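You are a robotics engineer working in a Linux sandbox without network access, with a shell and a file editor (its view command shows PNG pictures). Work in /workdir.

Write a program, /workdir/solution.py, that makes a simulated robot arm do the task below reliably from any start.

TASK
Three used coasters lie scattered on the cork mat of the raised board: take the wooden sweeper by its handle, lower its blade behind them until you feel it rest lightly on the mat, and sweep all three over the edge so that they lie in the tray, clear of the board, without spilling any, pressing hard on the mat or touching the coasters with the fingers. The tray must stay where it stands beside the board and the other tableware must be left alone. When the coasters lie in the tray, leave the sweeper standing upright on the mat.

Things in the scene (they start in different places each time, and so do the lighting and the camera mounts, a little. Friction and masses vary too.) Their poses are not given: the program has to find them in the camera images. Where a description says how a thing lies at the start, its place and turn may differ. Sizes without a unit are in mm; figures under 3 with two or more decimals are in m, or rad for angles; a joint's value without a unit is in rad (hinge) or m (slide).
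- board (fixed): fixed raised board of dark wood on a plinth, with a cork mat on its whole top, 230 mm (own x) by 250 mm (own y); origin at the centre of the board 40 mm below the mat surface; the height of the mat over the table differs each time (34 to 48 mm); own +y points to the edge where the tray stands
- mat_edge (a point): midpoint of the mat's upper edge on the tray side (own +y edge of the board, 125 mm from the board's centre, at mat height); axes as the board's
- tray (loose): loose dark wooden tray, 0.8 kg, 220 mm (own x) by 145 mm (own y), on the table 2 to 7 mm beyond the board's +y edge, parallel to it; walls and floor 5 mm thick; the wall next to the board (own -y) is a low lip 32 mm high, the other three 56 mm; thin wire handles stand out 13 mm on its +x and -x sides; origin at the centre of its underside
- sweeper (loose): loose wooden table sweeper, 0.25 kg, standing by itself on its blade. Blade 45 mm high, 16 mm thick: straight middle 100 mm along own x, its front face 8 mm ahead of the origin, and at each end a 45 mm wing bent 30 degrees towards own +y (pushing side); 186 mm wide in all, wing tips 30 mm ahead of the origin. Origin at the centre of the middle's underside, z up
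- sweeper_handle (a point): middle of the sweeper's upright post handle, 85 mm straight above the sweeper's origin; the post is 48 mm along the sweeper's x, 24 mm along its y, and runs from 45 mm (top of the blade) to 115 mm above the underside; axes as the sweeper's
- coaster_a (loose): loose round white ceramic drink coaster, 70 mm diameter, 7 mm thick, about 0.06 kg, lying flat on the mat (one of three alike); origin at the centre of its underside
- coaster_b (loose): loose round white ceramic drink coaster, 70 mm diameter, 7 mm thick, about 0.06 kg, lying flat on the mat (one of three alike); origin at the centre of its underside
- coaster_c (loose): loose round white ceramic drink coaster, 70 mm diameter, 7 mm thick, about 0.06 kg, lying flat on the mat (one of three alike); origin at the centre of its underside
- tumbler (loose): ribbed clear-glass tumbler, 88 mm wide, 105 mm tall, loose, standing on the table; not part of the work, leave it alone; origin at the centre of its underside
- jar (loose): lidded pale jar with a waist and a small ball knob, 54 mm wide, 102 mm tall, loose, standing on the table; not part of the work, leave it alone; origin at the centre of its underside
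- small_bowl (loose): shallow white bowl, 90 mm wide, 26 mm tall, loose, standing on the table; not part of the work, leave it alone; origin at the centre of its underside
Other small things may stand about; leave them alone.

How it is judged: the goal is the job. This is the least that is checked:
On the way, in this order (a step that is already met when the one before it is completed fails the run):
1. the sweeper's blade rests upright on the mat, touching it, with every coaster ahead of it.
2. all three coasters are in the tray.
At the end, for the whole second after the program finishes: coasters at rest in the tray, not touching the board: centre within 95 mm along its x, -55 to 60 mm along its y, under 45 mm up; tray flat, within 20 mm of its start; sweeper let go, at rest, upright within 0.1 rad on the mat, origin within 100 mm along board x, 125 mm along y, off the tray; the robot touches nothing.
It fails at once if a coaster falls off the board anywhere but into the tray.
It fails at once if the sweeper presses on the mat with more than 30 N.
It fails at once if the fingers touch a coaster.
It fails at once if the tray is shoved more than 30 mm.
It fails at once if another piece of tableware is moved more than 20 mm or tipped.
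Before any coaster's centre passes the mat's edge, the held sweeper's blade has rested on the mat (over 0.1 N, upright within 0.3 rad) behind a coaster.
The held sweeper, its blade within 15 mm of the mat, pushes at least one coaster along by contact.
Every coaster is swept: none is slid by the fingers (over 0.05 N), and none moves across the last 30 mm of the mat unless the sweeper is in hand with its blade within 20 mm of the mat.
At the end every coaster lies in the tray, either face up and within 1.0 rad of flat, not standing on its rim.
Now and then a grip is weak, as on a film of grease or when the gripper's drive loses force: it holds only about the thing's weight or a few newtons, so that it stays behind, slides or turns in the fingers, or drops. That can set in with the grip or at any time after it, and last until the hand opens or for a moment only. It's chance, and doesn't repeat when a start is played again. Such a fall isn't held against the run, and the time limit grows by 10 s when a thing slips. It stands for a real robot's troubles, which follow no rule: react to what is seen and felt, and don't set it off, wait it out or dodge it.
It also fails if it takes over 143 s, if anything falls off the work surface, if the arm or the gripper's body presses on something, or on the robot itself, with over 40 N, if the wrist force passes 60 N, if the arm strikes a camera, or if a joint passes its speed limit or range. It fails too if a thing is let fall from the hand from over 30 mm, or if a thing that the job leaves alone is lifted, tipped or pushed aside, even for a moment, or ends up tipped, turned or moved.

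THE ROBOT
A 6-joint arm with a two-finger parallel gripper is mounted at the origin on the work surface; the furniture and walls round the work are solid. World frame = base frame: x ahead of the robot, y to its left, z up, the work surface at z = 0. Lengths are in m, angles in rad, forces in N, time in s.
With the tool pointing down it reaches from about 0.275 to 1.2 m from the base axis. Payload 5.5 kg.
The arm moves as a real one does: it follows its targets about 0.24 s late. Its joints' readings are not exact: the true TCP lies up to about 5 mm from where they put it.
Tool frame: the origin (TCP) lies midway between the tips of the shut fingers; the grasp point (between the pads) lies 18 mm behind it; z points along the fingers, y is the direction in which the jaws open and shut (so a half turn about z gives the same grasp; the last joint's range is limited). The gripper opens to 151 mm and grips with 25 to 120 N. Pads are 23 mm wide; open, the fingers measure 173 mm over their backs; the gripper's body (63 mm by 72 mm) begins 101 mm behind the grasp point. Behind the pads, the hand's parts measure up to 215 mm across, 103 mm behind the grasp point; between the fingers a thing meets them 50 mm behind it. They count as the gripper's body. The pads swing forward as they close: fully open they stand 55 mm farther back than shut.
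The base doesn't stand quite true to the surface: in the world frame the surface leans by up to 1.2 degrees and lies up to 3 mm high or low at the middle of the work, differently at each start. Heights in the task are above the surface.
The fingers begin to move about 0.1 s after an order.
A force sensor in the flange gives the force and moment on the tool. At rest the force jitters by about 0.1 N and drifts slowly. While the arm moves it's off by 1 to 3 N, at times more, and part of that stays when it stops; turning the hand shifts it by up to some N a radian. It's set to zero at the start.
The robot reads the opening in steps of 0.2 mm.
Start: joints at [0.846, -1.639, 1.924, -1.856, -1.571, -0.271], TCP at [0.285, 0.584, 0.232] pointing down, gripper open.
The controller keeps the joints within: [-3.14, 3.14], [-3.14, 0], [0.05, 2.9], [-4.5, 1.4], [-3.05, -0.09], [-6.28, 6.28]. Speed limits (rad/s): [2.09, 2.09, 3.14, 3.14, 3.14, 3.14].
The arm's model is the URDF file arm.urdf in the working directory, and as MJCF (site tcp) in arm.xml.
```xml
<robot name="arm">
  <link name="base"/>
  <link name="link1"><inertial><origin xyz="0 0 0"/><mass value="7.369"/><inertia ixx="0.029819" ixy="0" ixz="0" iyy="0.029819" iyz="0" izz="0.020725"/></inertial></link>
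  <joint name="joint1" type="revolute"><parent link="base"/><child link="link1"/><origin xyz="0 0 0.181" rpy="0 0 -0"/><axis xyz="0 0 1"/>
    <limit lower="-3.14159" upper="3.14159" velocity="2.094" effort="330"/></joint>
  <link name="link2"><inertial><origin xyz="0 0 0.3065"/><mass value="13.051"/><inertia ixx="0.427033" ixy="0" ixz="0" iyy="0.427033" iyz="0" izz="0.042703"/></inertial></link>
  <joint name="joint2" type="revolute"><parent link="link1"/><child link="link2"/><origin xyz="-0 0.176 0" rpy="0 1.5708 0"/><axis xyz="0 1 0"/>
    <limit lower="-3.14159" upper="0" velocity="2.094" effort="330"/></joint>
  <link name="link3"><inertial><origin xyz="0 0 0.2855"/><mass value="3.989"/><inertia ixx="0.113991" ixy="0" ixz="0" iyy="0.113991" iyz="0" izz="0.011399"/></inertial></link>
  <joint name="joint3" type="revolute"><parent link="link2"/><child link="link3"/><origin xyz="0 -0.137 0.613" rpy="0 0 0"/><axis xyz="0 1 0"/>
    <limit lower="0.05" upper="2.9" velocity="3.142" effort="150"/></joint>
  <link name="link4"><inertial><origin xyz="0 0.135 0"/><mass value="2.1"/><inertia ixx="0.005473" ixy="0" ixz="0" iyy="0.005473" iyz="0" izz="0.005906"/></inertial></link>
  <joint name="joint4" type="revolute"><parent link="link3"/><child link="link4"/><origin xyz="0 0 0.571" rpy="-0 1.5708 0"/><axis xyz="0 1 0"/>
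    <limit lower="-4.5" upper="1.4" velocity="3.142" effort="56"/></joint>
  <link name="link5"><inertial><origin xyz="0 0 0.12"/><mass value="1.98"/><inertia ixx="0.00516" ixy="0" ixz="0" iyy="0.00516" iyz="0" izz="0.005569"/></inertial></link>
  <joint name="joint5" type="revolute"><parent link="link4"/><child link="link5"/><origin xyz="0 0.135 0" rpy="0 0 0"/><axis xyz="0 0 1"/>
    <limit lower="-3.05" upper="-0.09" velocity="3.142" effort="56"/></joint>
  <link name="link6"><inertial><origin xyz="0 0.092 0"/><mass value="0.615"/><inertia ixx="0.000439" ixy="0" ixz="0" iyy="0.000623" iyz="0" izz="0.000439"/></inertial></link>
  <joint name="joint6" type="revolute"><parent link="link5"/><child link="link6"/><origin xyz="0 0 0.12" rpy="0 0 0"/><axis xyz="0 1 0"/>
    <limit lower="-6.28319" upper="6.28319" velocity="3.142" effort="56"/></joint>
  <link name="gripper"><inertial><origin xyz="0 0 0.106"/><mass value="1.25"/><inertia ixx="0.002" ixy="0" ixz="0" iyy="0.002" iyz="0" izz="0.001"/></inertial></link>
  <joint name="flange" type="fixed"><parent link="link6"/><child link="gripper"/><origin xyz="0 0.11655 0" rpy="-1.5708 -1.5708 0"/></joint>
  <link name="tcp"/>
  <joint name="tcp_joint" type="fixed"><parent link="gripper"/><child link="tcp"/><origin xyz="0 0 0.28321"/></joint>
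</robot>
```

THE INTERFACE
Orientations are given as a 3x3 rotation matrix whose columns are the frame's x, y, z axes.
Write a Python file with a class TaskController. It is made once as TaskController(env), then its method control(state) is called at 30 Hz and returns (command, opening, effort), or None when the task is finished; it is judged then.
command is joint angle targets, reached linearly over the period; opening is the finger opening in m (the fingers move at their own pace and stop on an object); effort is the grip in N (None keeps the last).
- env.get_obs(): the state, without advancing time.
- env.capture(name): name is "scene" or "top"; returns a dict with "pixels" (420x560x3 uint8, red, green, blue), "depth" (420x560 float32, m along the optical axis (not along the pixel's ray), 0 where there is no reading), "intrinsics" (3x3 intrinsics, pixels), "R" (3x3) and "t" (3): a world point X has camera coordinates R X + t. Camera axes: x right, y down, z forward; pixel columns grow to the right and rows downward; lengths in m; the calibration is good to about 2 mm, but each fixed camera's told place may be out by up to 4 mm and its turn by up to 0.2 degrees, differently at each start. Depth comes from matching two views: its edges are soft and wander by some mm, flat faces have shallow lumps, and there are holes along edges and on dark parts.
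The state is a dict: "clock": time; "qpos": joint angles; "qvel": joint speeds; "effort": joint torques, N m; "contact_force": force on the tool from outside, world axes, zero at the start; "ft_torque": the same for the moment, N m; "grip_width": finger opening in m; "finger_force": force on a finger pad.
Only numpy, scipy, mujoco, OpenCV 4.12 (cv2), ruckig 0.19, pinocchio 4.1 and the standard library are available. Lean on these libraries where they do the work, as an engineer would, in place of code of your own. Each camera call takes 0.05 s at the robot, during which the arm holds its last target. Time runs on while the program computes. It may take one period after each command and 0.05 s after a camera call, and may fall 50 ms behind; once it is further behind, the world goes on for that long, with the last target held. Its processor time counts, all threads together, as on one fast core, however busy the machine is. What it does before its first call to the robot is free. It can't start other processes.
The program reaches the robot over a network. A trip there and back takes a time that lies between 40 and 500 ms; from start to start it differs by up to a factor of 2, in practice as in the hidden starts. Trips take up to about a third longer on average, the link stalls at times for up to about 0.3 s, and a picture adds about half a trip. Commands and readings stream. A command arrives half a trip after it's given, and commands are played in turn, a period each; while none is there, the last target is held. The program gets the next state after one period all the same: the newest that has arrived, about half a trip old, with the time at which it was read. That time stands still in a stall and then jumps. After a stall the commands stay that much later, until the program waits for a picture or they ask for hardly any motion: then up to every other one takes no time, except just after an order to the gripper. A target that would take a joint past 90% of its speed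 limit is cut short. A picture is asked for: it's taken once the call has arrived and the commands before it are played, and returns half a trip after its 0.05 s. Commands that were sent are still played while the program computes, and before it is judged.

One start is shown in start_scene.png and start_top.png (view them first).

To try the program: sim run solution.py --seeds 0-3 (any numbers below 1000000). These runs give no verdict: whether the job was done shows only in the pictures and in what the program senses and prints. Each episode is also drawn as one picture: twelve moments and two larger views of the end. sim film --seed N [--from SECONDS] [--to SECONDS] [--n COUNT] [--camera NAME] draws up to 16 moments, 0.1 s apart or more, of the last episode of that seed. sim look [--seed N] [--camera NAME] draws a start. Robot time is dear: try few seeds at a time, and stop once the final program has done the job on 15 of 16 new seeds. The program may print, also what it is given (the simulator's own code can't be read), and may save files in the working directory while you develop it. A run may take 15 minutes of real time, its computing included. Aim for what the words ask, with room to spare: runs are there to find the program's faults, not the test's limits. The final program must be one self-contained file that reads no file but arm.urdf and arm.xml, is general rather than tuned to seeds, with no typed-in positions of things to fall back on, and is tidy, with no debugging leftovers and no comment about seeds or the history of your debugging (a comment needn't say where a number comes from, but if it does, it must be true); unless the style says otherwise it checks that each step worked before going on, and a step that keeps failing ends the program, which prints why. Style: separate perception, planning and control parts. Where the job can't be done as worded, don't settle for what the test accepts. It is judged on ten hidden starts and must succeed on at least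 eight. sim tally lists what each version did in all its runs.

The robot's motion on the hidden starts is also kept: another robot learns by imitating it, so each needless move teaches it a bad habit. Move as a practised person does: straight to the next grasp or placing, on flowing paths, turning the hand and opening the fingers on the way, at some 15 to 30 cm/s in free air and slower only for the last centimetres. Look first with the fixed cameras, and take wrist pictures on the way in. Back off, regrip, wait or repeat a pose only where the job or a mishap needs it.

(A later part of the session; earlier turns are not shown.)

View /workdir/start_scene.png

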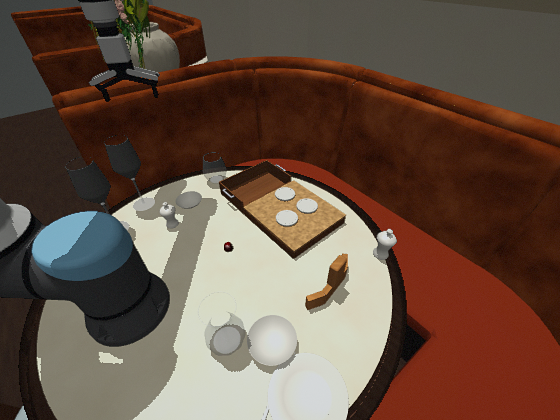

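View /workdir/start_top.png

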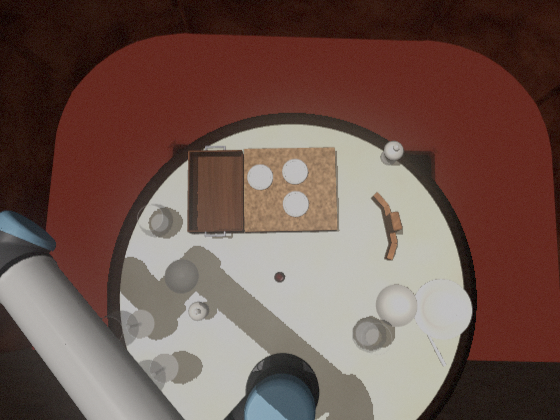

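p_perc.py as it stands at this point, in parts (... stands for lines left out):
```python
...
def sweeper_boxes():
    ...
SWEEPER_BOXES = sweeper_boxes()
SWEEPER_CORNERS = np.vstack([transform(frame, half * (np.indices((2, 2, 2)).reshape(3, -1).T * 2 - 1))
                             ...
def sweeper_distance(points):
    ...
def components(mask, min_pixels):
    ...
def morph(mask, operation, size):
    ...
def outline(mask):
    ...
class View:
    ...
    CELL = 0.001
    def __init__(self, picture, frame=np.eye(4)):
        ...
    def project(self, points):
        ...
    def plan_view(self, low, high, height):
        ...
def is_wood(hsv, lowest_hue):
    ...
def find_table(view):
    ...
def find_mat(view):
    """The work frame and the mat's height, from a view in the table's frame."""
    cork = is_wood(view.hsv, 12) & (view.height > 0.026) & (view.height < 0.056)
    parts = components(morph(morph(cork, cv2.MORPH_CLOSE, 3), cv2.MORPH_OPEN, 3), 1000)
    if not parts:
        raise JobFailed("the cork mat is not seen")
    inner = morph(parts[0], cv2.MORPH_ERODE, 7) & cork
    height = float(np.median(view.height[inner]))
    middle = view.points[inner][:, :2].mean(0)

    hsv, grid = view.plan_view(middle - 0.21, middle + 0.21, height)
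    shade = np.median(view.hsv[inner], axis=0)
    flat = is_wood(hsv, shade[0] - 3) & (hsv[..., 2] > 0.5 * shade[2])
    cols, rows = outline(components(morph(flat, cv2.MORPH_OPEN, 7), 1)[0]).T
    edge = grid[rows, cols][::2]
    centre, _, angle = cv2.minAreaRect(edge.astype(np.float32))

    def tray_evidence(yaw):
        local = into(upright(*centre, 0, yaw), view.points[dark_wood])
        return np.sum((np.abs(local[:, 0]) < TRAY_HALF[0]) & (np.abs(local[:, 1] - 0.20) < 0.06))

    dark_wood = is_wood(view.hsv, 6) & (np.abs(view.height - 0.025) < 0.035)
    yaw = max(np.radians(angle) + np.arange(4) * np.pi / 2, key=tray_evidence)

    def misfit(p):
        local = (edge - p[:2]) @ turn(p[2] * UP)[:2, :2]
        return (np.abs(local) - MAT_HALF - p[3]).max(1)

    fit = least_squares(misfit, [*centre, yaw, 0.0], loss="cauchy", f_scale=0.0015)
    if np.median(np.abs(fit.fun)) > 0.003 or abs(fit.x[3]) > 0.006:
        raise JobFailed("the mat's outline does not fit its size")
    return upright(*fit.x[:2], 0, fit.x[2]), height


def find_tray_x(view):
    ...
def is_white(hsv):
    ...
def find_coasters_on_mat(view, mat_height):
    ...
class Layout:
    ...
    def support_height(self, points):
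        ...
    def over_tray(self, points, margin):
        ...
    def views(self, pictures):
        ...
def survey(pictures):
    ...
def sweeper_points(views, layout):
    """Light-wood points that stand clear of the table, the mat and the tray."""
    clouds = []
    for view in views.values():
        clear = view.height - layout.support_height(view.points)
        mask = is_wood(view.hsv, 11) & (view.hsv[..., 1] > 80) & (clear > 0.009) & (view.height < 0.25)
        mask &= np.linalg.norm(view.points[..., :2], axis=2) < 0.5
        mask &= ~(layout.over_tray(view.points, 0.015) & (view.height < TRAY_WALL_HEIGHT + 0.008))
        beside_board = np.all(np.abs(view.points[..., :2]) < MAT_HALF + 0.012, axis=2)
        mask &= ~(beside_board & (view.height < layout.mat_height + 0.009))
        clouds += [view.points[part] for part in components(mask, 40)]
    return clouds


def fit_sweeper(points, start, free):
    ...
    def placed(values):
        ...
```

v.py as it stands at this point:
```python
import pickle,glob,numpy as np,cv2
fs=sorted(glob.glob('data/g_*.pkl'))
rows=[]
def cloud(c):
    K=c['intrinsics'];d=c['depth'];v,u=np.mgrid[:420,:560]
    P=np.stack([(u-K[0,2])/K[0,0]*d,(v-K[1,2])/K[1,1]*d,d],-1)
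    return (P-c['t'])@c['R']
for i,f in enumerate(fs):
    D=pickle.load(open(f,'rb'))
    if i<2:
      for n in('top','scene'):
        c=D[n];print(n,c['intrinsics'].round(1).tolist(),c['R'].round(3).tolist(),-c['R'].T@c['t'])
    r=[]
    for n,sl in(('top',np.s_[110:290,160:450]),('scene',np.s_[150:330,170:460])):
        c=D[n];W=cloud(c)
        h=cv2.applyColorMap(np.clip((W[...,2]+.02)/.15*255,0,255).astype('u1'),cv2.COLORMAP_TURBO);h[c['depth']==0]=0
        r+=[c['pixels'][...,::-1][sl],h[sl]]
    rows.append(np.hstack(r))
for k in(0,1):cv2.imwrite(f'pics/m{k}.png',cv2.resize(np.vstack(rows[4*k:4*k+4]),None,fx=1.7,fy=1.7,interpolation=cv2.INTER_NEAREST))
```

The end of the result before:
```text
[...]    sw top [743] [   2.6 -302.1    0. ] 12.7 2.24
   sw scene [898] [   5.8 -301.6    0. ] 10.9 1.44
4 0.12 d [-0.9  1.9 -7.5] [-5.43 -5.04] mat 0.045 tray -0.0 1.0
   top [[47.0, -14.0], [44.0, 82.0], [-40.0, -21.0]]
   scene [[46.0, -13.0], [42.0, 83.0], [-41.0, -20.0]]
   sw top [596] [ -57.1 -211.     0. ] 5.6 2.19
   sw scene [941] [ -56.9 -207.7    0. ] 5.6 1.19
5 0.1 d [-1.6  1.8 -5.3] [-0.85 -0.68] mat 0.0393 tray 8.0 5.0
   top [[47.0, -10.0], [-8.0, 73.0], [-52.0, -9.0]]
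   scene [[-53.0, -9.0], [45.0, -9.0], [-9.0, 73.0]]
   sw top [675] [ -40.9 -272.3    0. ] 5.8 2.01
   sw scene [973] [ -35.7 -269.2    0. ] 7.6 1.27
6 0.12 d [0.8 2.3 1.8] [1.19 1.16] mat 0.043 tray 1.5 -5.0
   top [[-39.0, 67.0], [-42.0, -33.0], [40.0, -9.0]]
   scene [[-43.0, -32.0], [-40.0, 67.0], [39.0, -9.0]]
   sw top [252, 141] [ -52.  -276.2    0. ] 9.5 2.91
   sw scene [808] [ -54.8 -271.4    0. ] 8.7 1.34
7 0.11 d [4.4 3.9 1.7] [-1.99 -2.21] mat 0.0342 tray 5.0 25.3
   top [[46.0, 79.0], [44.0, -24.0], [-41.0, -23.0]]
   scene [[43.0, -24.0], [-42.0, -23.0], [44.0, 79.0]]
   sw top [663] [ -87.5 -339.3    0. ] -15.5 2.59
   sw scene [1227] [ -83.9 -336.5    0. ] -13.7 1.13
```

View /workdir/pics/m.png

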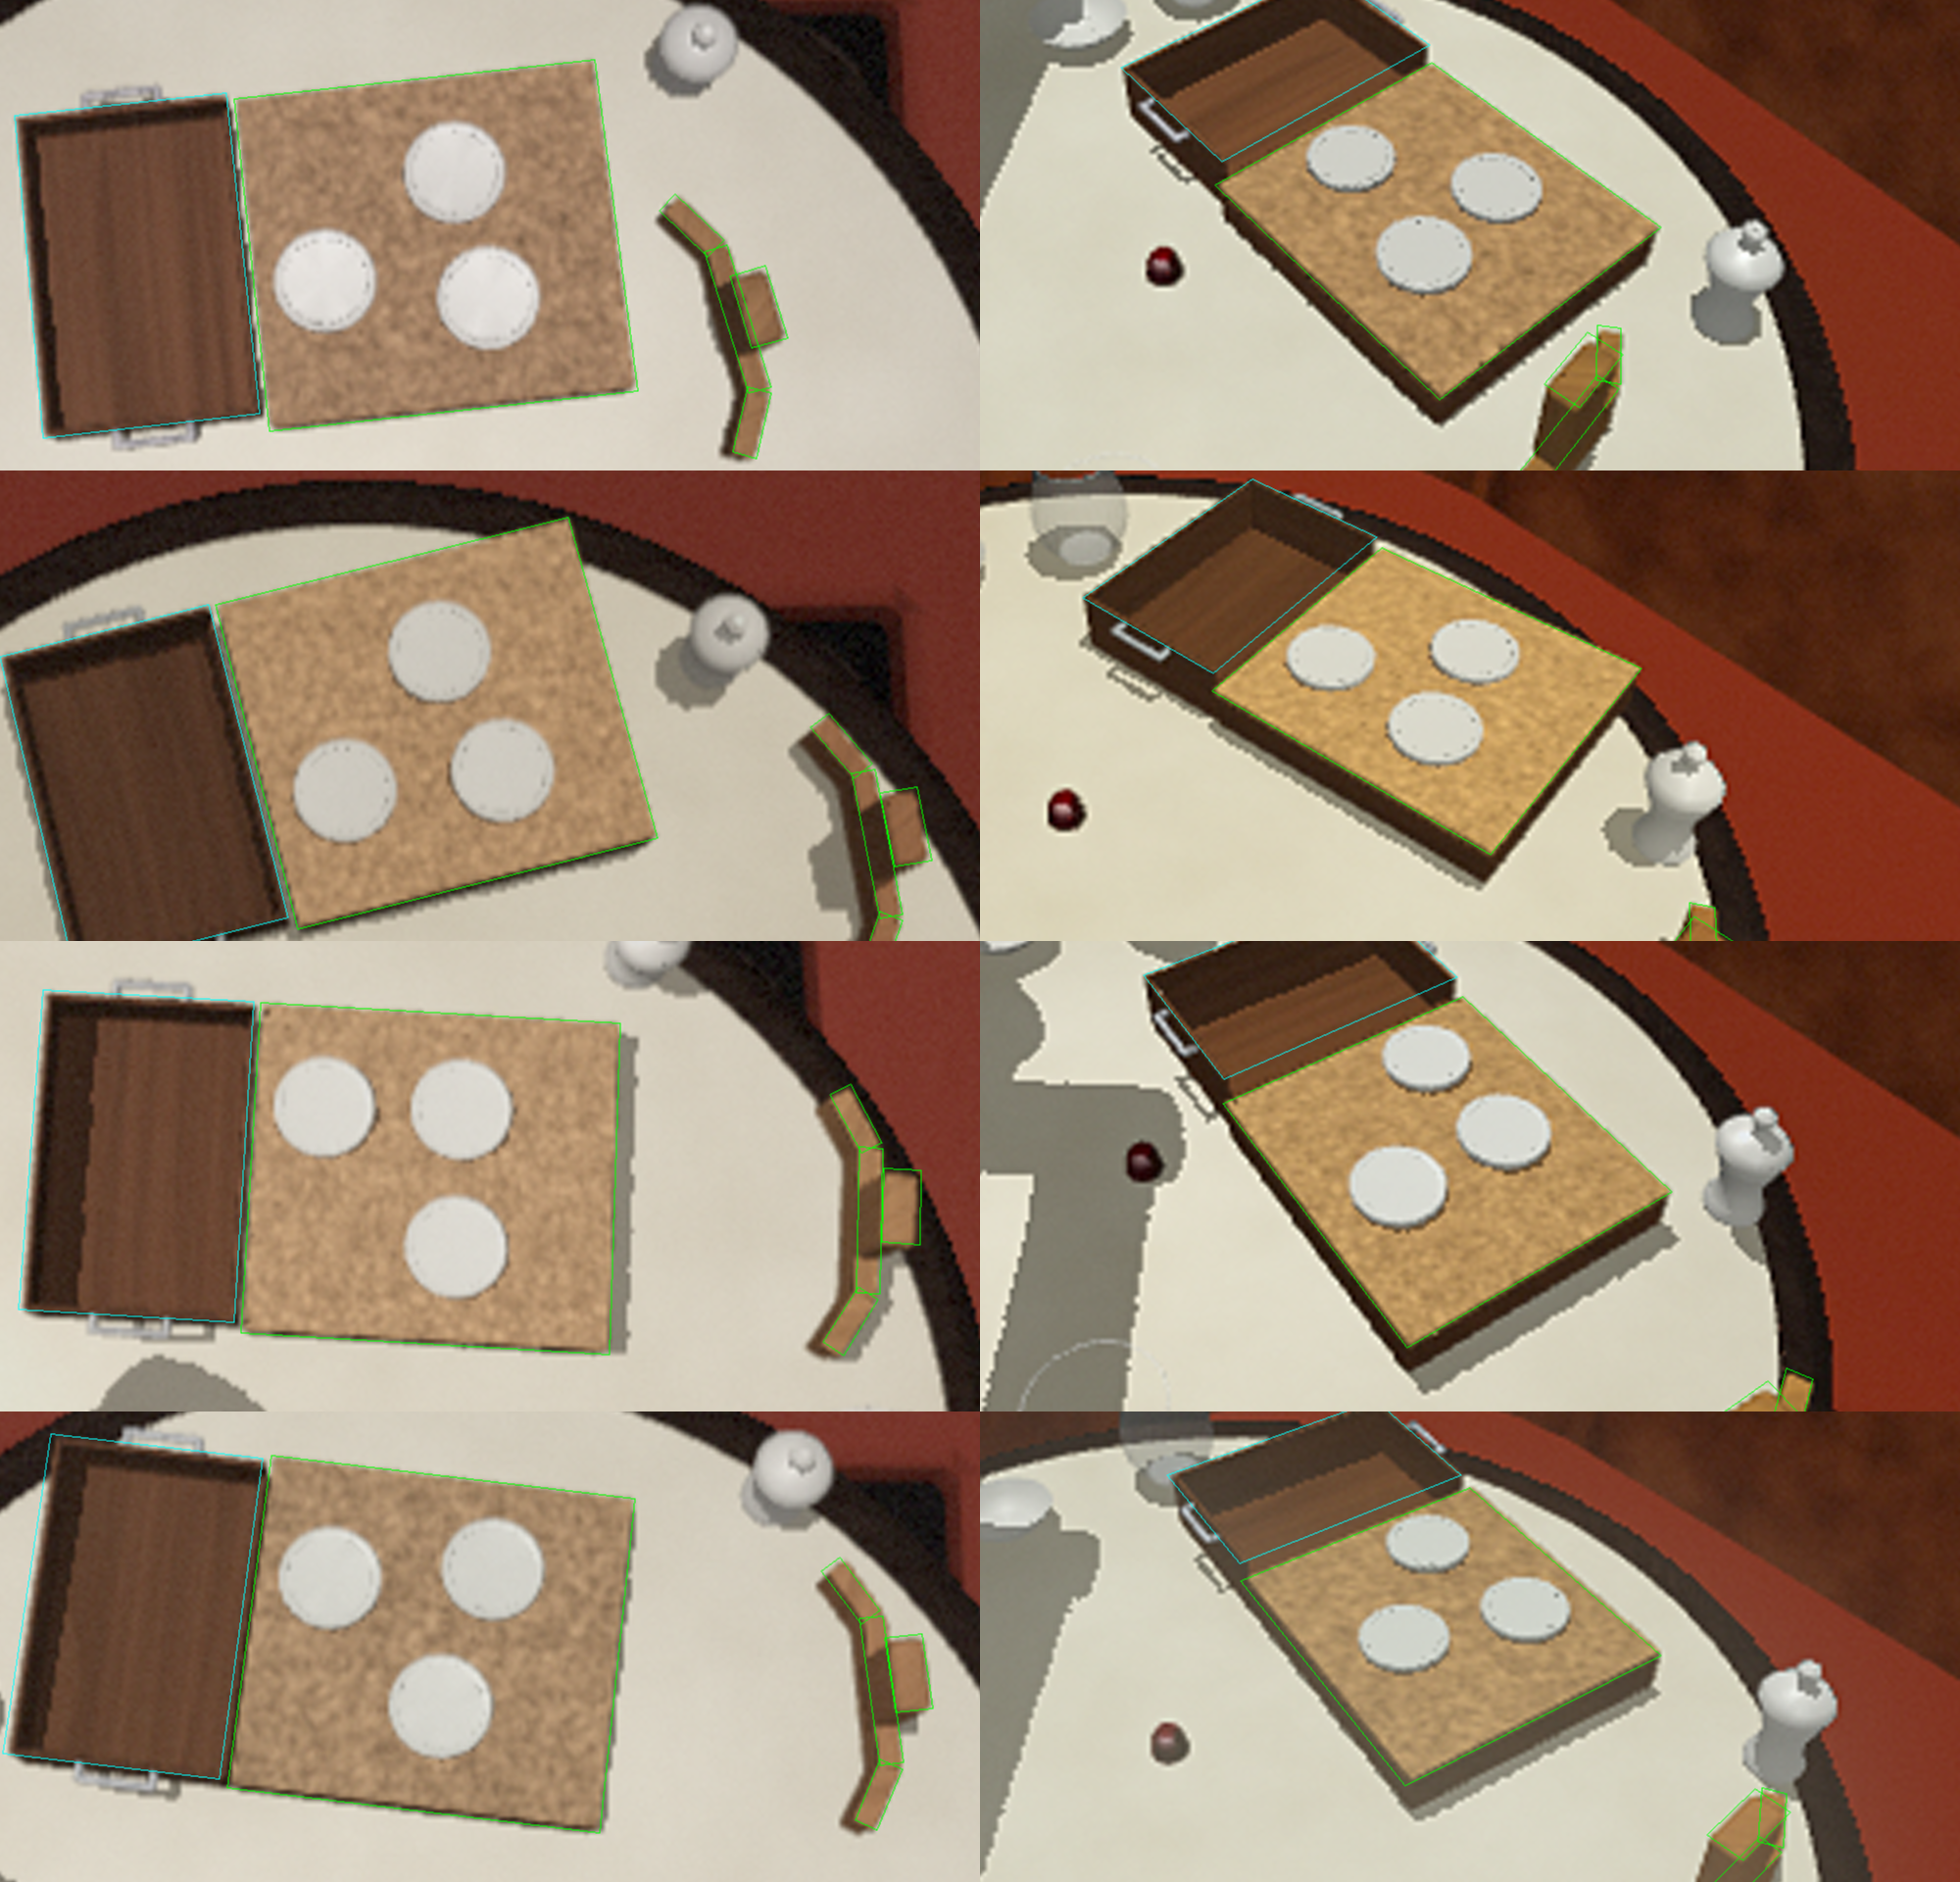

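```bash
cd /workdir; cat > loc.py <<'E'
import mujoco,numpy as np,sys
from multiprocessing import Pool
def build(r):
    h=r.uniform(.034,.048);gap=r.uniform(.002,.007);tx=r.uniform(-.008,.008)
    mm,mt,mc,ms=r.uniform(.4,.9),r.uniform(.3,.8),r.uniform(.25,.5),r.uniform(.3,.7)
    while 1:
        C=np.array([[r.uniform(38,54),r.uniform(-36,-8)],[-r.uniform(38,54),r.uniform(-36,-8)],[r.uniform(-48,48),r.uniform(65,84)]])/1e3
        if min(np.linalg.norm(C[i]-C[i-1]) for i in range(3))>.075:break
    ty=.125+gap+.0725
    x=f'''<mujoco><option timestep="0.002" cone="elliptic" impratio="5" integrator="implicitfast"><flag multiccd="enable"/></option><default><geom solref="0.006 1"/></default><worldbody>
<light pos="0 0 1"/><geom type="plane" size="1 1 1" friction=".5"/>
<geom name="board" type="box" size=".115 .125 .008" pos="0 0 {h-.008}" friction="{mm}"/>
<body name="tray" pos="{tx} {ty} 0"><freejoint/><inertial pos="0 0 .01" mass=".8" diaginertia=".002 .004 .005"/>
<geom type="box" size=".11 .0725 .0025" pos="0 0 .0025" friction="{mt}"/><geom name="lip" type="box" size=".11 .0025 .016" pos="0 -.07 .016" friction="{mt}"/>
<geom type="box" size=".11 .0025 .028" pos="0 .07 .028" friction="{mt}"/><geom type="box" size=".0025 .0725 .028" pos=".1075 0 .028" friction="{mt}"/><geom type="box" size=".0025 .0725 .028" pos="-.1075 0 .028" friction="{mt}"/></body>'''
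    for i,c in enumerate(C): x+=f'<body name="c{i}" pos="{c[0]} {c[1]} {h+.0035}"><freejoint/><geom name="c{i}" type="cylinder" size=".035 .0035" mass=".06" friction="{mc}"/></body>'
    x+=f'''<body name="sw" gravcomp="1"><joint type="slide" axis="1 0 0" armature="5"/><joint type="slide" axis="0 1 0" armature="5"/><joint type="slide" axis="0 0 1" armature="5"/><joint axis="1 0 0" armature=".1"/><joint axis="0 0 1" armature=".1"/>
<geom type="box" size=".05 .008 .0225" pos="0 0 .0225" friction="{ms}"/><geom type="box" size=".0225 .008 .0225" pos=".0695 .01125 .0225" euler="0 0 30" friction="{ms}"/><geom type="box" size=".0225 .008 .0225" pos="-.0695 .01125 .0225" euler="0 0 -30" friction="{ms}"/></body></worldbody></mujoco>'''
    return mujoco.MjModel.from_xml_string(x),h,gap,tx,C
def run(a):
    seed,name,kw=a
    r=np.random.default_rng(seed);m,h,gap,tx,C=build(r);d=mujoco.MjData(m)
    err=np.array([r.normal()*.002,r.normal()*kw.get('ye',.002),r.uniform(-.0007,.0007),0,0])
    path=strat(h,tx,C,**kw)
    q=path[0]+err;d.qpos[-5:]=q;f1=q.copy();f2=q.copy();F=0;fs=0
    K=np.array([1e4,1e4,1e4,200,200]);B=np.array([400,400,400,8,8])
    for k in range(len(path)+700):
        t=path[min(k,len(path)-1)]+err
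        f1+=(t-f1)*.002/.06;v=(f1-f2)/.06;f2+=v*.002
        d.qfrc_applied[-5:]=K*(f2-d.qpos[-5:])+B*(v-d.qvel[-5:])
        mujoco.mj_step(m,d);fs+=(np.linalg.norm(d.qfrc_constraint[-5:-2])-fs)*.05;F=max(F,fs)
    cs=[m.geom(f'c{i}').id for i in range(3)]
    pairs={(c.geom1,c.geom2) for c in d.contact};pairs|={p[::-1] for p in pairs}
    tb=sum((c,m.geom('board').id) in pairs for c in cs);tl=sum((c,m.geom('lip').id) in pairs for c in cs)
    P=d.geom_xpos[cs]-d.body('tray').xpos;tilt=np.arccos(np.clip(d.geom_xmat[cs][:,8],-1,1))
    out=((abs(P[:,0])>.095)|(P[:,1]<-.055)|(P[:,1]>.06)|(P[:,2]>.045)).any()
    clr=min(mujoco.mj_geomDistance(m,d,c,m.geom('board').id,.1,None) for c in cs)
    sh=np.linalg.norm(d.body('tray').xpos[:2]-[tx,.1975+gap])
    return [not(tb or out or tilt.max()>1),tb>0,out,tilt.max()>1,(tilt>.33).sum(),clr>.002,sh*1e3,F,h]
def timed(W,V,acc=1.0):
    W=np.array(W,float);s=np.r_[0,np.cumsum(np.linalg.norm(np.diff(W*[1,1,1,.08,.08],axis=0),axis=1))]
    u=np.linspace(0,s[-1],600);v=np.array(V)[np.clip(np.searchsorted(s,u,'right')-1,0,len(V)-1)]*1.;v[0]=v[-1]=0;du=u[1]
    for i in range(1,600):v[i]=min(v[i],np.sqrt(v[i-1]**2+2*acc*du))
    for i in range(598,-1,-1):v[i]=min(v[i],np.sqrt(v[i+1]**2+2*acc*du))
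    t=np.r_[0,np.cumsum(2*du/(v[1:]+v[:-1]))];uu=np.interp(np.arange(0,t[-1],.002),t,u)
    return np.stack([np.interp(uu,s,W[:,j]) for j in range(5)],1)
def strat(h,tx,C,v=.1,end=.15,v2=None,dip=0,pitch=0,ye=0):
    z=h+.0012
    W=[[tx,-.098,z,0,0],[tx,.07,z,0,0]];V=[v]
    if pitch:
        # tip forward about the front bottom edge once the wings are past the edge
        W+=[[tx,.112,z,0,0]];V+=[v2 or v]
        for y in np.linspace(.117,end,8):
            p=pitch*min(1,(y-.112)/.015); over=max(0,y+.008-.125)
            zf=max(z-over*np.tan(p),.034+.022*np.sin(p))
            W+=[[tx,y,zf+.008*np.sin(p),-p,0]];V+=[v2 or v]
    elif dip:
        W+=[[tx,.137,z,0,0],[tx,.141,max(z-dip,.035),0,0],[tx,end,max(z-dip,.035),0,0]];V+=[v2 or v]*3
    else: W+=[[tx,end,z,0,0]];V+=[v2 or v]
    p=timed(W,V)
    e=W[-1]
    return np.vstack([p,timed([e,[tx,e[1]-.005,h+.02,0,0],[tx,0,h+.02,0,0]],[.15,.15])])
if __name__=='__main__':
    S=eval(sys.argv[1]);N=int(sys.argv[2])
    print('ok touchboard out tilt>1 nlean clear2mm shove F')
    with Pool(4) as P:
        for kw in S:
            R=np.array(P.map(run,[(s,'',kw) for s in range(N)]),float)
            print(kw,R.mean(0)[:8].round(2),'max',R[:,6:8].max(0).round(1),'h fail',np.sort(R[R[:,0]==0,8]*1e3).round()[:12],flush=True)
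E
time python3 loc.py "[dict(v=v,end=e) for v in(.05,.1,.15,.22,.3) for e in (.13,.145,.165)]" 60
```

```text
ok touchboard out tilt>1 nlean clear2mm shove F
{'v': 0.05, 'end': 0.13} [0.33 0.35 0.38 0.67 2.42 0.48 0.05 2.15] max [2.6 6.8] h fail [34. 36. 37. 37. 38. 38. 39. 39. 39. 40. 41. 41.]
{'v': 0.05, 'end': 0.145} [0.32 0.17 0.18 0.68 2.2  0.72 0.53 2.7 ] max [16.2  8.6] h fail [34. 36. 37. 37. 38. 38. 39. 39. 39. 40. 41. 41.]
{'v': 0.05, 'end': 0.165} [0.3  0.02 0.   0.7  2.18 0.77 1.48 2.62] max [24.3  9.4] h fail [34. 36. 37. 37. 38. 38. 39. 39. 39. 40. 40. 41.]
{'v': 0.1, 'end': 0.13} [0.15 0.25 0.18 0.85 2.38 0.63 0.   2.18] max [0.1 4.3] h fail [34. 36. 36. 36. 37. 37. 38. 38. 38. 38. 39. 39.]
{'v': 0.1, 'end': 0.145} [0.18 0.17 0.12 0.82 2.03 0.72 0.21 2.24] max [12.5  6.4] h fail [34. 36. 37. 37. 38. 38. 38. 38. 39. 39. 39. 39.]
{'v': 0.1, 'end': 0.165} [0.17 0.   0.   0.83 1.95 0.78 1.07 2.76] max [22.2 11.9] h fail [34. 36. 36. 37. 37. 38. 38. 38. 38. 39. 39. 39.]
{'v': 0.15, 'end': 0.13} [0.38 0.1  0.07 0.62 2.2  0.67 0.   2.24] max [0.  4.4] h fail [36. 37. 37. 38. 38. 38. 38. 39. 39. 40. 40. 41.]
{'v': 0.15, 'end': 0.145} [0.32 0.08 0.03 0.68 1.78 0.82 0.28 2.57] max [10.7 11.9] h fail [34. 36. 36. 37. 37. 38. 38. 38. 39. 39. 39. 39.]
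{'v': 0.15, 'end': 0.165} [0.38 0.02 0.   0.62 1.62 0.87 0.04 2.3 ] max [1.9 5.4] h fail [34. 38. 38. 38. 38. 39. 39. 39. 39. 40. 40. 41.]
{'v': 0.22, 'end': 0.13} [0.75 0.07 0.02 0.23 1.32 0.7  0.   2.26] max [0.1 4. ] h fail [38. 40. 41. 42. 42. 43. 44. 44. 44. 46. 46. 47.]
{'v': 0.22, 'end': 0.145} [0.67 0.05 0.   0.32 1.33 0.83 0.   2.25] max [0.  3.7] h fail [34. 38. 38. 41. 42. 42. 42. 43. 43. 44. 44. 44.]
{'v': 0.22, 'end': 0.165} [0.78 0.02 0.   0.22 0.85 0.9  0.   2.33] max [0.1 5.2] h fail [37. 38. 39. 42. 43. 44. 44. 44. 46. 46. 47. 47.]
{'v': 0.3, 'end': 0.13} [0.88 0.02 0.02 0.1  1.27 0.77 0.   2.31] max [0.  4.2] h fail [42. 42. 43. 46. 46. 47. 47.]
{'v': 0.3, 'end': 0.145} [0.92 0.03 0.   0.08 0.95 0.85 0.   2.29] max [0.  4.6] h fail [42. 44. 44. 47. 47.]
{'v': 0.3, 'end': 0.165} [0.87 0.   0.   0.13 0.98 0.87 0.   2.28] max [0.  4.1] h fail [39. 41. 42. 43. 44. 46. 47. 47.]

real	1m24.440s
user	5m1.611s
sys	0m0.167s
```

```bash
cd /workdir; sed -i 's/tilt=np.arccos(np.clip(d.geom_xmat\[cs\]\[:,8\],-1,1))/tilt=np.arccos(np.clip(abs(d.geom_xmat[cs][:,8]),-1,1));flip=(d.geom_xmat[cs][:,8]<0).any()/; s/sh\*1e3,F,h\]/sh*1e3,F,h,flip]/; s/,.max.,R/,"flip",R[:,9].mean().round(2),"max",R/' loc.py
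time python3 loc.py "[dict(v=v,end=e) for v in(.1,.2,.28,.35) for e in (.145,.16,.175)]" 120
```

```text
ok touchboard out tilt>1 nlean clear2mm shove F
{'v': 0.1, 'end': 0.145} [0.75 0.22 0.13 0.01 1.25 0.64 0.13 2.29] flip 0.86 max [12.5  9.1] h fail [35. 38. 38. 39. 40. 40. 42. 42. 43. 43. 44. 44.]
{'v': 0.1, 'end': 0.16} [0.97 0.03 0.   0.   1.   0.82 0.77 2.69] flip 0.83 max [21.9 10.7] h fail [43. 46. 47. 47.]
{'v': 0.1, 'end': 0.175} [1.   0.   0.   0.   0.94 0.89 0.84 2.72] flip 0.82 max [33.  19.2] h fail []
{'v': 0.2, 'end': 0.145} [0.96 0.04 0.   0.   0.89 0.84 0.03 2.34] flip 0.42 max [3.3 9. ] h fail [44. 46. 47. 47. 48.]
{'v': 0.2, 'end': 0.16} [0.97 0.03 0.   0.   0.9  0.89 0.19 2.47] flip 0.41 max [23.1 19.5] h fail [44. 47. 47. 48.]
{'v': 0.2, 'end': 0.175} [0.99 0.01 0.   0.   0.89 0.89 0.29 2.4 ] flip 0.42 max [34.9 10.7] h fail [48.]
{'v': 0.28, 'end': 0.145} [0.98 0.02 0.   0.   0.86 0.82 0.   2.37] flip 0.12 max [0.  5.9] h fail [44. 47. 48.]
{'v': 0.28, 'end': 0.16} [0.98 0.01 0.01 0.01 0.52 0.92 0.   2.33] flip 0.18 max [0.  5.5] h fail [46. 47.]
{'v': 0.28, 'end': 0.175} [1.   0.   0.   0.   0.55 0.91 0.29 2.35] flip 0.12 max [34.3 11.2] h fail []
{'v': 0.35, 'end': 0.145} [0.98 0.02 0.   0.   0.96 0.93 0.09 2.3 ] flip 0.03 max [10.7  5.9] h fail [47. 48.]
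{'v': 0.35, 'end': 0.16} [1.   0.   0.   0.   0.98 0.97 0.   2.31] flip 0.06 max [0.  5.9] h fail []
{'v': 0.35, 'end': 0.175} [1.   0.   0.   0.   0.98 0.92 0.   2.3 ] flip 0.02 max [0.1 5.9] h fail []

real	1m47.092s
user	6m26.889s
sys	0m0.181s
```

```bash
cd /workdir; python3 - <<'E'
s=open('p_perc.py').read()
s=s.replace('''    flat = is_wood(hsv, shade[0] - 3) & (hsv[..., 2] > 0.5 * shade[2])
''','''    flat = is_wood(hsv, shade[0] - 3) & (hsv[..., 1] > 0.8 * shade[1]) & (hsv[..., 2] > 0.5 * shade[2])
''')
s=s.replace("mask = is_wood(view.hsv, 11) & (view.hsv[..., 1] > 80) & (clear","mask = is_wood(view.hsv, 11) & (clear")
s+='''

def find_standing_sweeper(views, layout):
    clouds = sweeper_points(views, layout)
    if not clouds:
        raise JobFailed("the sweeper is not seen")
    seed = max(clouds, key=len).mean(0)
    points = np.vstack([c for c in clouds if np.linalg.norm(c.mean(0) - seed) < 0.10])
    points = points[::max(1, len(points) // 700)]
    middle = points.mean(0)
    along = np.linalg.svd(points[:, :2] - middle[:2], full_matrices=False)[2][0]
    yaw = np.arctan2(along[1], along[0])
    floor = float(layout.support_height(middle))
    return min((fit_sweeper(points, upright(*middle[:2], floor, yaw + half), (0, 1, 5)) for half in (0, np.pi)),
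               key=lambda fit: fit[1])


def find_held_sweeper(views, layout, expected):
    """The sweeper near where the hand should be holding it: (pose, misfit)."""
    points = np.vstack(sweeper_points(views, layout) + [np.empty((0, 3))])
    points = points[sweeper_distance(into(expected, points)) < 0.05]
    if len(points) < 150:
        return expected, np.inf
    return fit_sweeper(points[::max(1, len(points) // 700)], expected, range(6))


def find_obstacles(views, layout, sweeper):
    """Tops of the things that stand about, one point for each square centimetre."""
    clouds = []
    for view in views.values():
        raised = morph((view.height > 0.02) & (view.height < 0.27), cv2.MORPH_OPEN, 3)
        # Pixels along an outline float between the thing and what lies behind it.
        depth = view.picture["depth"]
        step = cv2.morphologyEx(depth, cv2.MORPH_GRADIENT, np.ones((3, 3), np.uint8))
        clouds.append(view.points[raised & (step < 0.04)])
    points = np.vstack(clouds)
    points = points[np.linalg.norm(points[:, :2], axis=1) < 0.8]
    points = points[np.linalg.norm(transform(layout.world_from_work, points)[:, :2], axis=1) > 0.2]
    points = points[~layout.over_tray(points, 0.02) & np.any(np.abs(points[:, :2]) > MAT_HALF + 0.012, axis=1)]
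    points = points[sweeper_distance(into(sweeper, points)) > 0.018]
    points = points[np.argsort(-points[:, 2])]
    return points[np.unique(np.round(points[:, :2] / 0.01), axis=0, return_index=True)[1]]


'''
open('p_perc.py','w').write(s)
E
cat > p_plan.py <<'E'
# --------------------------------------------------------------------------------------
# Planning
# --------------------------------------------------------------------------------------

PERIOD = 1 / 30
FREE_SPEED = 0.29
CARRY_SPEED = 0.20
NEAR_SPEED = 0.10
# A slow stroke lets the coasters drop rim first and lean on the board; a brisk one lands them flat.
STROKE_SPEED = 0.32
STROKE_OVERRUN = 0.032
SKIM_HEIGHT = 0.0015
# High enough to clear the board even if the handle has slid in the fingers.
CARRY_CLEARANCE = 0.035
PAD_SETBACK = 0.018
TURN_RADIUS = 0.2


@dataclass
class Waypoint:
    """A pose to pass, the speed on the leg to it, and how far before it the corner starts."""
    pose: np.ndarray
    speed: float
    blend: float = 0.0


def round_path(start, waypoints):
    """Points (position, scaled turn from the start) and speed limits along a path with rounded corners."""
    knots = np.array([np.r_[p[:3, 3], TURN_RADIUS * rotvec_of(p[:3, :3] @ start[:3, :3].T)]
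                      for p in [start] + [w.pose for w in waypoints]])
    legs = np.diff(knots, axis=0)
    lengths = np.maximum(np.linalg.norm(legs, axis=1), 1e-9)
    blends = np.array([0.0] + [w.blend for w in waypoints[:-1]] + [0.0])
    shares = np.minimum(1, lengths / np.maximum(blends[:-1] + blends[1:], 1e-9)) / lengths
    u = np.linspace(0, 1, 16)[1:, None]
    points, speeds = [knots[:1]], [[waypoints[0].speed]]
    for i, waypoint in enumerate(waypoints):
        begin, corner = points[-1][-1], knots[i + 1]
        enter = corner - legs[i] * shares[i] * blends[i + 1]
        points.append(begin + u * (enter - begin))
        speeds.append(np.full(len(u), waypoint.speed))
        if blends[i + 1] > 0:
            leave = corner + legs[i + 1] * shares[i + 1] * blends[i + 1]
            points.append((1 - u) ** 2 * enter + 2 * u * (1 - u) * corner + u ** 2 * leave)
            speeds.append(np.linspace(waypoint.speed, waypoints[i + 1].speed, len(u)))
    return np.vstack(points), np.concatenate(speeds)


def poses_along(start, points):
    poses = np.tile(np.eye(4), (len(points), 1, 1))
    poses[:, :3, 3] = points[:, :3]
    poses[:, :3, :3] = turn(points[:, 3:] / TURN_RADIUS) @ start[:3, :3]
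    return poses


def resample(at, knots, values):
    return np.column_stack([np.interp(at, knots, column) for column in values.T])


def arc_lengths(points):
    return np.r_[0, np.cumsum(np.linalg.norm(np.diff(points, axis=0), axis=1))]


def trajectory(start, waypoints, acceleration=0.8):
    """One pose per period, from rest to rest."""
    points, limits = round_path(start, waypoints)
    knots = arc_lengths(points)
    if knots[-1] < 1e-5:
        return [waypoints[-1].pose]
    distance, step = np.linspace(0, knots[-1], 20 + int(knots[-1] / 0.003), retstep=True)
    bend = np.linalg.norm(np.diff(resample(distance, knots, points), 2, axis=0), axis=1) / step ** 2
    squared = np.interp(distance, knots, limits) ** 2
    squared[1:-1] = np.minimum(squared[1:-1], 1.5 * acceleration / np.maximum(bend, 1e-6))
    squared[[0, -1]] = 0
    gain = 2 * acceleration * distance
    squared = np.minimum(np.minimum.accumulate(squared - gain) + gain,
                         np.minimum.accumulate((squared + gain)[::-1])[::-1] - gain)
    speed = np.sqrt(np.maximum(squared, 0))
    times = np.r_[0, np.cumsum(2 * step / (speed[1:] + speed[:-1]))]
    progress = np.interp(np.arange(-1, np.ceil(times[-1] / PERIOD) + 3) * PERIOD, times, distance)
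    progress = np.convolve(progress, np.ones(3) / 3, "valid")
    return poses_along(start, resample(progress, knots, points))


def top_grasp(sweeper, hand):
    """The tool pose that takes the handle's broad faces from above, with the least turn of the hand."""
    side = np.sign(sweeper[:3, 1] @ hand[:3, 1]) or 1.0
    return sweeper @ pose(HANDLE - PAD_SETBACK * UP, np.diag([-side, side, -1.0]))


def plan_reach(hand, grasp, obstacles):
    """Over whatever stands on the way, then down along the fingers onto the handle."""
    above = shifted(grasp, -0.11 * grasp[:3, 2])
    waypoints = [Waypoint(above, FREE_SPEED, 0.055), Waypoint(shifted(grasp, -0.025 * grasp[:3, 2]), 0.18),
                 Waypoint(grasp, NEAR_SPEED)]
    span = above[:3, 3] - hand[:3, 3]
    length = np.linalg.norm(span[:2])
    if length < 0.25:
        return waypoints
    share = np.clip((obstacles[:, :2] - hand[:2, 3]) @ span[:2] / length ** 2, 0, 1)
    below = hand[:3, 3] + share[:, None] * span
    near = (np.linalg.norm(obstacles[:, :2] - below[:, :2], axis=1) < 0.13) & (share > 0.1) & (share < 0.9)
    lack = np.where(near, obstacles[:, 2] + 0.025 - below[:, 2], 0)
    if lack.max(initial=0) > 0:
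        worst = lack.argmax()
        rotation = turn(share[worst] * rotvec_of(above[:3, :3] @ hand[:3, :3].T)) @ hand[:3, :3]
        waypoints.insert(0, Waypoint(pose(below[worst] + lack[worst] * UP, rotation), FREE_SPEED, 0.1))
    return waypoints


def plan_carry(start, goal, obstacles):
    """The sweeper's shortest way up and over to the goal that keeps its wings off the tableware."""
    span = goal[:3, 3] - start[:3, 3]
    near = obstacles[np.linalg.norm(obstacles[:, :2] - start[:2, 3] - span[:2] / 2, axis=1)
                     < np.linalg.norm(span[:2]) / 2 + 0.16]
    aside = np.cross(UP, span) / max(np.linalg.norm(span[:2]), 1e-6)
    halfway = turn(rotvec_of(goal[:3, :3] @ start[:3, :3].T) / 2) @ start[:3, :3]
    to_board = np.linalg.norm(np.maximum(np.abs(transform(start, SWEEPER_CORNERS)[:, :2]) - MAT_HALF, 0), axis=1).min()

    def route(detour, height):
        lifted = pose((*start[:2, 3], height), start[:3, :3])
        middle = pose((*(start[:3, 3] + span / 2 + detour * aside)[:2], height), halfway)
        return [Waypoint(lifted, CARRY_SPEED, np.clip(to_board, 0.025, 0.05)), Waypoint(middle, CARRY_SPEED, 0.05),
                Waypoint(pose((*goal[:2, 3], height), goal[:3, :3]), CARRY_SPEED, 0.03), Waypoint(goal, CARRY_SPEED)]

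    def cost(waypoints):
        points = round_path(start, waypoints)[0]
        knots = arc_lengths(points)
        gaps = []
        for frame in poses_along(start, resample(np.linspace(0, knots[-1], 18), knots, points)):
            columns = np.c_[near[:, :2], np.minimum(near[:, 2], frame[2, 3] + 0.02)]
            gaps.append(sweeper_distance(into(frame, columns)).min(initial=1.0))
        return knots[-1], max(0.0, min(0.03, gaps[0]) - min(gaps))

    best, best_cost = None, np.inf
    for height in (goal[2, 3], max(goal[2, 3], near[:, 2].max(initial=0) + 0.035)):
        for detour in (0, 0.025, -0.025, 0.05, -0.05, 0.08, -0.08):
            waypoints = route(detour, height)
            length, lack = cost(waypoints)
            if lack < 0.002:
                return waypoints
            if length + 50 * lack < best_cost:
                best, best_cost = waypoints, length + 50 * lack
    return best


def landing_spot(layout, coasters):
    """On the mat behind all coasters, in line with the tray."""
    rearmost = coasters[:, 1].min() - COASTER_RADIUS if len(coasters) else 0.0
    y = max((rearmost - MAT_HALF[1]) / 2 - 0.003, rearmost - 0.035)
    return upright(layout.tray_x, y, layout.mat_height)


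def plan_stroke(rest, layout, parking):
    """Skim across the mat and past its edge, then swing up and back to above the parking spot."""
    x, y, z = rest[:3, 3]
    end = MAT_HALF[1] + STROKE_OVERRUN
    def at(*position):
        return pose(position, rest[:3, :3])
    return [Waypoint(at(x, y + 0.004, z + SKIM_HEIGHT), STROKE_SPEED, 0.002),
            Waypoint(at(layout.tray_x, end, z + SKIM_HEIGHT), STROKE_SPEED, 0.004),
            Waypoint(at(layout.tray_x, end, z + CARRY_CLEARANCE), CARRY_SPEED, 0.015),
            Waypoint(at(*parking[:2, 3], z + CARRY_CLEARANCE), FREE_SPEED)]


E
cat > p_ctrl.py <<'E'
# --------------------------------------------------------------------------------------
# Control
# --------------------------------------------------------------------------------------

GRIP_FORCE = 60.0
APPROACH_OPENING = 0.070
CREEP_SPEED = 0.002


class Arm:
    def __init__(self):
        self.model = mujoco.MjModel.from_xml_path("arm.xml")
        self.data = mujoco.MjData(self.model)
        self.site = self.model.site("tcp").id

    def forward(self, joints):
        self.data.qpos[:] = joints
        mujoco.mj_kinematics(self.model, self.data)
        return pose(self.data.site_xpos[self.site], self.data.site_xmat[self.site].reshape(3, 3))

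    def inverse(self, target, joints):
        jacobian = np.zeros((6, 6))
        for _ in range(30):
            reached = self.forward(joints)
            error = np.r_[target[:3, 3] - reached[:3, 3], rotvec_of(target[:3, :3] @ reached[:3, :3].T)]
            if np.linalg.norm(error) < 1e-6:
                return joints
            mujoco.mj_comPos(self.model, self.data)
            mujoco.mj_jacSite(self.model, self.data, jacobian[:3], jacobian[3:], self.site)
            step = jacobian.T @ np.linalg.solve(jacobian @ jacobian.T + 1e-6 * np.eye(6), error)
            joints = np.clip(joints + np.clip(step, -0.3, 0.3), *self.model.jnt_range.T)
        raise JobFailed("a pose is out of the arm's reach")


class TaskController:
    def __init__(self, env):
        self.env=env; self.arm=Arm(); self.job=self.run(); self.opening=0.151
    def control(self,state):
        self.state=state
        try: next(self.job)
        except StopIteration: return None
        return self.q,self.opening,GRIP_FORCE
    def hand(self): return self.Wi@self.arm.forward(self.state['qpos'])
    def go(self,T):
        self.target=T; self.q=self.arm.inverse(self.W@T,self.q); yield
    def hold(self,n):
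        for _ in range(n): yield
    def look(self,*n): return {k:self.env.capture(k) for k in n}
    def move(self,wps,G=np.eye(4),acc=.8):
        for T in trajectory(self.target@np.linalg.inv(G),wps,acc): yield from self.go(T@G)
    def touch(self,spot,G):
        print('touch',self.state['clock'])
        yield from self.move([Waypoint(shifted(spot,.004*UP),NEAR_SPEED)],G)
        yield from self.hold(25)
        f0=self.state['contact_force'][2]
        while self.state['contact_force'][2]-f0<2.0:
            yield from self.go(shifted(self.target,-CREEP_SPEED*PERIOD*UP))
            if (self.target@np.linalg.inv(G))[2,3]<spot[2,3]-.008: raise JobFailed('no touch')
        h=self.hand(); print('contact',(h@np.linalg.inv(G))[2,3]-spot[2,3],self.target[2,3]-h[2,3],self.state['clock'])
        yield from self.hold(15)
        yield from self.go(shifted(self.target,(h[2,3]-self.target[2,3])*UP))
        yield from self.hold(20)
    def run(self):
        self.q=np.array(self.state['qpos'])
        pics=self.look('top','scene'); L=survey(pics); V=L.views(pics)
        self.W=L.world_from_work; self.Wi=np.linalg.inv(self.W); self.target=self.hand()
        C=find_coasters_on_mat(V['top'],L.mat_height); S,e=find_standing_sweeper(V,L); O=find_obstacles(V,L,S)
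        g=top_grasp(S,self.target); spot=landing_spot(L,C); G=np.linalg.inv(S)@g
        carry=plan_carry(S,shifted(spot,CARRY_CLEARANCE*UP),O)
        print(L.mat_height,S[:3,3],e,[w.pose[:3,3].round(3) for w in carry])
        self.opening=APPROACH_OPENING
        yield from self.move(plan_reach(self.target,g,O))
        yield from self.hold(6); self.opening=0.
        yield from self.hold(35)
        yield from self.move(carry,G); yield from self.hold(10)
        def chk():
            V=L.views(self.look('scene','top'))
            for n in V:
                X,e=find_held_sweeper({n:V[n]},L,self.target@np.linalg.inv(G)); D=np.linalg.inv(self.target@np.linalg.inv(G))@X
                print(n,(D[:3,3]*1e3).round(1),np.degrees(rotvec_of(D[:3,:3])).round(1),round(e*1e3,2))
        chk()
        yield from self.touch(spot,G)
        park=upright(L.tray_x,0,L.mat_height)
        yield from self.move(plan_stroke(self.target@np.linalg.inv(G),L,park),G,1.3); yield from self.hold(10)
        chk()
        yield from self.touch(park,G)
        self.opening=APPROACH_OPENING; yield from self.hold(20)
        yield from self.move([Waypoint(shifted(self.target,.09*UP),.2)]); yield from self.hold(10)
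        self.look('scene','top')
E
cat > devtail.py <<'E'


import pickle as _p, time as _t
_Base = TaskController
class _Env:
    def __init__(s, env): s.env=env; s.pics=[]
    def get_obs(s): return s.env.get_obs()
    def capture(s, n):
        c=s.env.capture(n); s.pics.append((n,s.env.get_obs(),c)); return c
class TaskController(_Base):
    def __init__(s, env):
        s._e=_Env(env); s._log=[]; _Base.__init__(s, s._e)
    def control(s, st):
        try: r=_Base.control(s, st)
        except Exception:
            import traceback; print(traceback.format_exc()); r=None
        s._log.append((dict(st), None if r is None else (np.array(r[0]),r[1],r[2])))
        if r is None:
            f=f'/workdir/data/r_{_t.time():.3f}.pkl'; print(f, 'end', round(st['clock'],2))
            _p.dump((s._log,s._e.pics),open(f,'wb'))
        return r
E
cat > mk.sh <<'E'
cat p_head.py p_perc.py p_plan.py p_ctrl.py > solution.py; cat solution.py devtail.py > dev.py
E
sh mk.sh; cat > t2.py <<'E'
import pickle,glob,time
exec(open('solution.py').read())
A=Arm()
for i,f in enumerate(sorted(glob.glob('data/g_*.pkl'))):
    D=pickle.load(open(f,'rb'));pics={n:D[n] for n in('top','scene')}
    t=time.process_time();L=survey(pics);V=L.views(pics)
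    C=find_coasters_on_mat(V['top'],L.mat_height); S,e=find_standing_sweeper(V,L); O=find_obstacles(V,L,S);t1=time.process_time()
    h=np.linalg.inv(L.world_from_work)@A.forward(D['st']['qpos']);g=top_grasp(S,h);spot=landing_spot(L,C)
    c=plan_carry(S,shifted(spot,.035*UP),O);r=plan_reach(h,g,O);tr=trajectory(h,r);t2=time.process_time()
    print(i,round(t1-t,2),round(t2-t1,2),S[:3,3].round(3),round(e*1e3,1),len(O),'mid',(c[1].pose[:3,3]-(S+spot)[:3,3]/2*[1,1,0]).round(3),spot[1,3].round(3),r[0].pose[:3,3].round(3),len(tr)/30,len(trajectory(S,c))/30,np.degrees(rotvec_of(g[:3,:3]@h[:3,:3].T)).round())
E
python3 t2.py
```

```text
0 0.22 0.0 [-0.073 -0.197  0.   ] 1.8 886 mid [0.    0.    0.075] -0.099 [-0.112  0.479  0.225] 4.1 1.3333333333333333 [ -0.  -1. -49.]
1 0.21 0.01 [-0.155 -0.267  0.   ] 1.7 1181 mid [-0.058  0.055  0.08 ] -0.1 [-0.134  0.514  0.257] 4.433333333333334 2.0 [  1.   1. -56.]
2 0.21 0.0 [-0.014 -0.296  0.   ] 1.8 744 mid [0.    0.    0.071] -0.088 [-0.193  0.493  0.251] 4.633333333333334 1.6666666666666667 [  1.  -1. -70.]
3 0.2 0.0 [ 0.004 -0.302  0.   ] 2.0 1085 mid [0.    0.    0.077] -0.1 [ 0.004 -0.302  0.177] 4.366666666666666 1.6666666666666667 [  1.  -0. -59.]
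4 0.19 0.0 [-0.056 -0.208  0.   ] 1.9 1049 mid [0.   0.   0.08] -0.091 [-0.227  0.418  0.258] 4.0 1.3666666666666667 [  0.   1. -64.]
5 0.21 0.0 [-0.035 -0.27   0.   ] 1.7 876 mid [0.    0.    0.074] -0.08 [-0.166  0.524  0.253] 4.566666666666666 1.6 [  1.  -0. -58.]
6 0.2 0.0 [-0.054 -0.272  0.   ] 1.9 1064 mid [0.    0.    0.078] -0.099 [-0.054 -0.272  0.177] 4.133333333333334 1.5666666666666667 [  0.   1. -55.]
7 0.2 0.0 [-0.084 -0.336  0.   ] 2.0 1024 mid [0.    0.    0.069] -0.094 [-0.206  0.389  0.253] 4.433333333333334 1.9 [  0.  -1. -81.]
```

```bash
cd /workdir; time sim run dev.py --seeds 0-1
```

```text
seed 0: stopped at 4.38 s: the arm or the gripper's body pressed on something with over 40 N (arm upper on glass_b_c1) (4.38 s, 0.23 s of it while the program computed)
  peaks (forces smoothed over 0.04 s; joint_speed as a share of its limit): {'wrist_N': 3.77, 'joint_speed': 0.35}
  printed:
    0.04212790923462642 [ 0.00432198 -0.30236833  0.        ] 0.00200672248974146 [array([ 0.004, -0.302,  0.077]), array([ 0.001, -0.201,  0.077]), array([-0.002, -0.1  ,  0.077]), array([-0.002, -0.1  ,  0.077])]
seed 1: ran (29.2 s, 0.42 s of it while the program computed)
  peaks (forces smoothed over 0.04 s; joint_speed as a share of its limit): {'wrist_N': 18.18, 'joint_speed': 0.35}
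  printed:
    0.04526543796815838 [-0.15475932 -0.26714203  0.        ] 0.0017217701053670357 [array([-0.155, -0.267,  0.08 ]), array([-0.133, -0.129,  0.08 ]), array([ 0.004, -0.1  ,  0.08 ]), array([ 0.004, -0.1  ,  0.08 ])]
    scene [-1.6  2.6 -1.2] [-0.8  0.2 -0.1] 2.15
    top [0. 0. 0.] [ 0. -0.  0.] inf
    touch 9.5583
    contact 0.0006188459799959661 -0.0012855107221342033 14.75
    scene [ 1.3  7.5 -1.2] [ 0.2 -0.9 -0.6] 2.2
    top [0. 0. 0.] [ 0. -0. -0.] inf
    touch 18.2333
    contact 0.0010895189501514135 -0.0012228500658412605 23.2333
    /workdir/data/r_1799217829.839.pkl end 26.23
seed 0 drawn, picture: /workdir/pics/film_10_0.png
seed 1 drawn, picture: /workdir/pics/film_10_1.png
2 run

real	0m35.036s
user	0m0.026s
sys	0m0.004s
```

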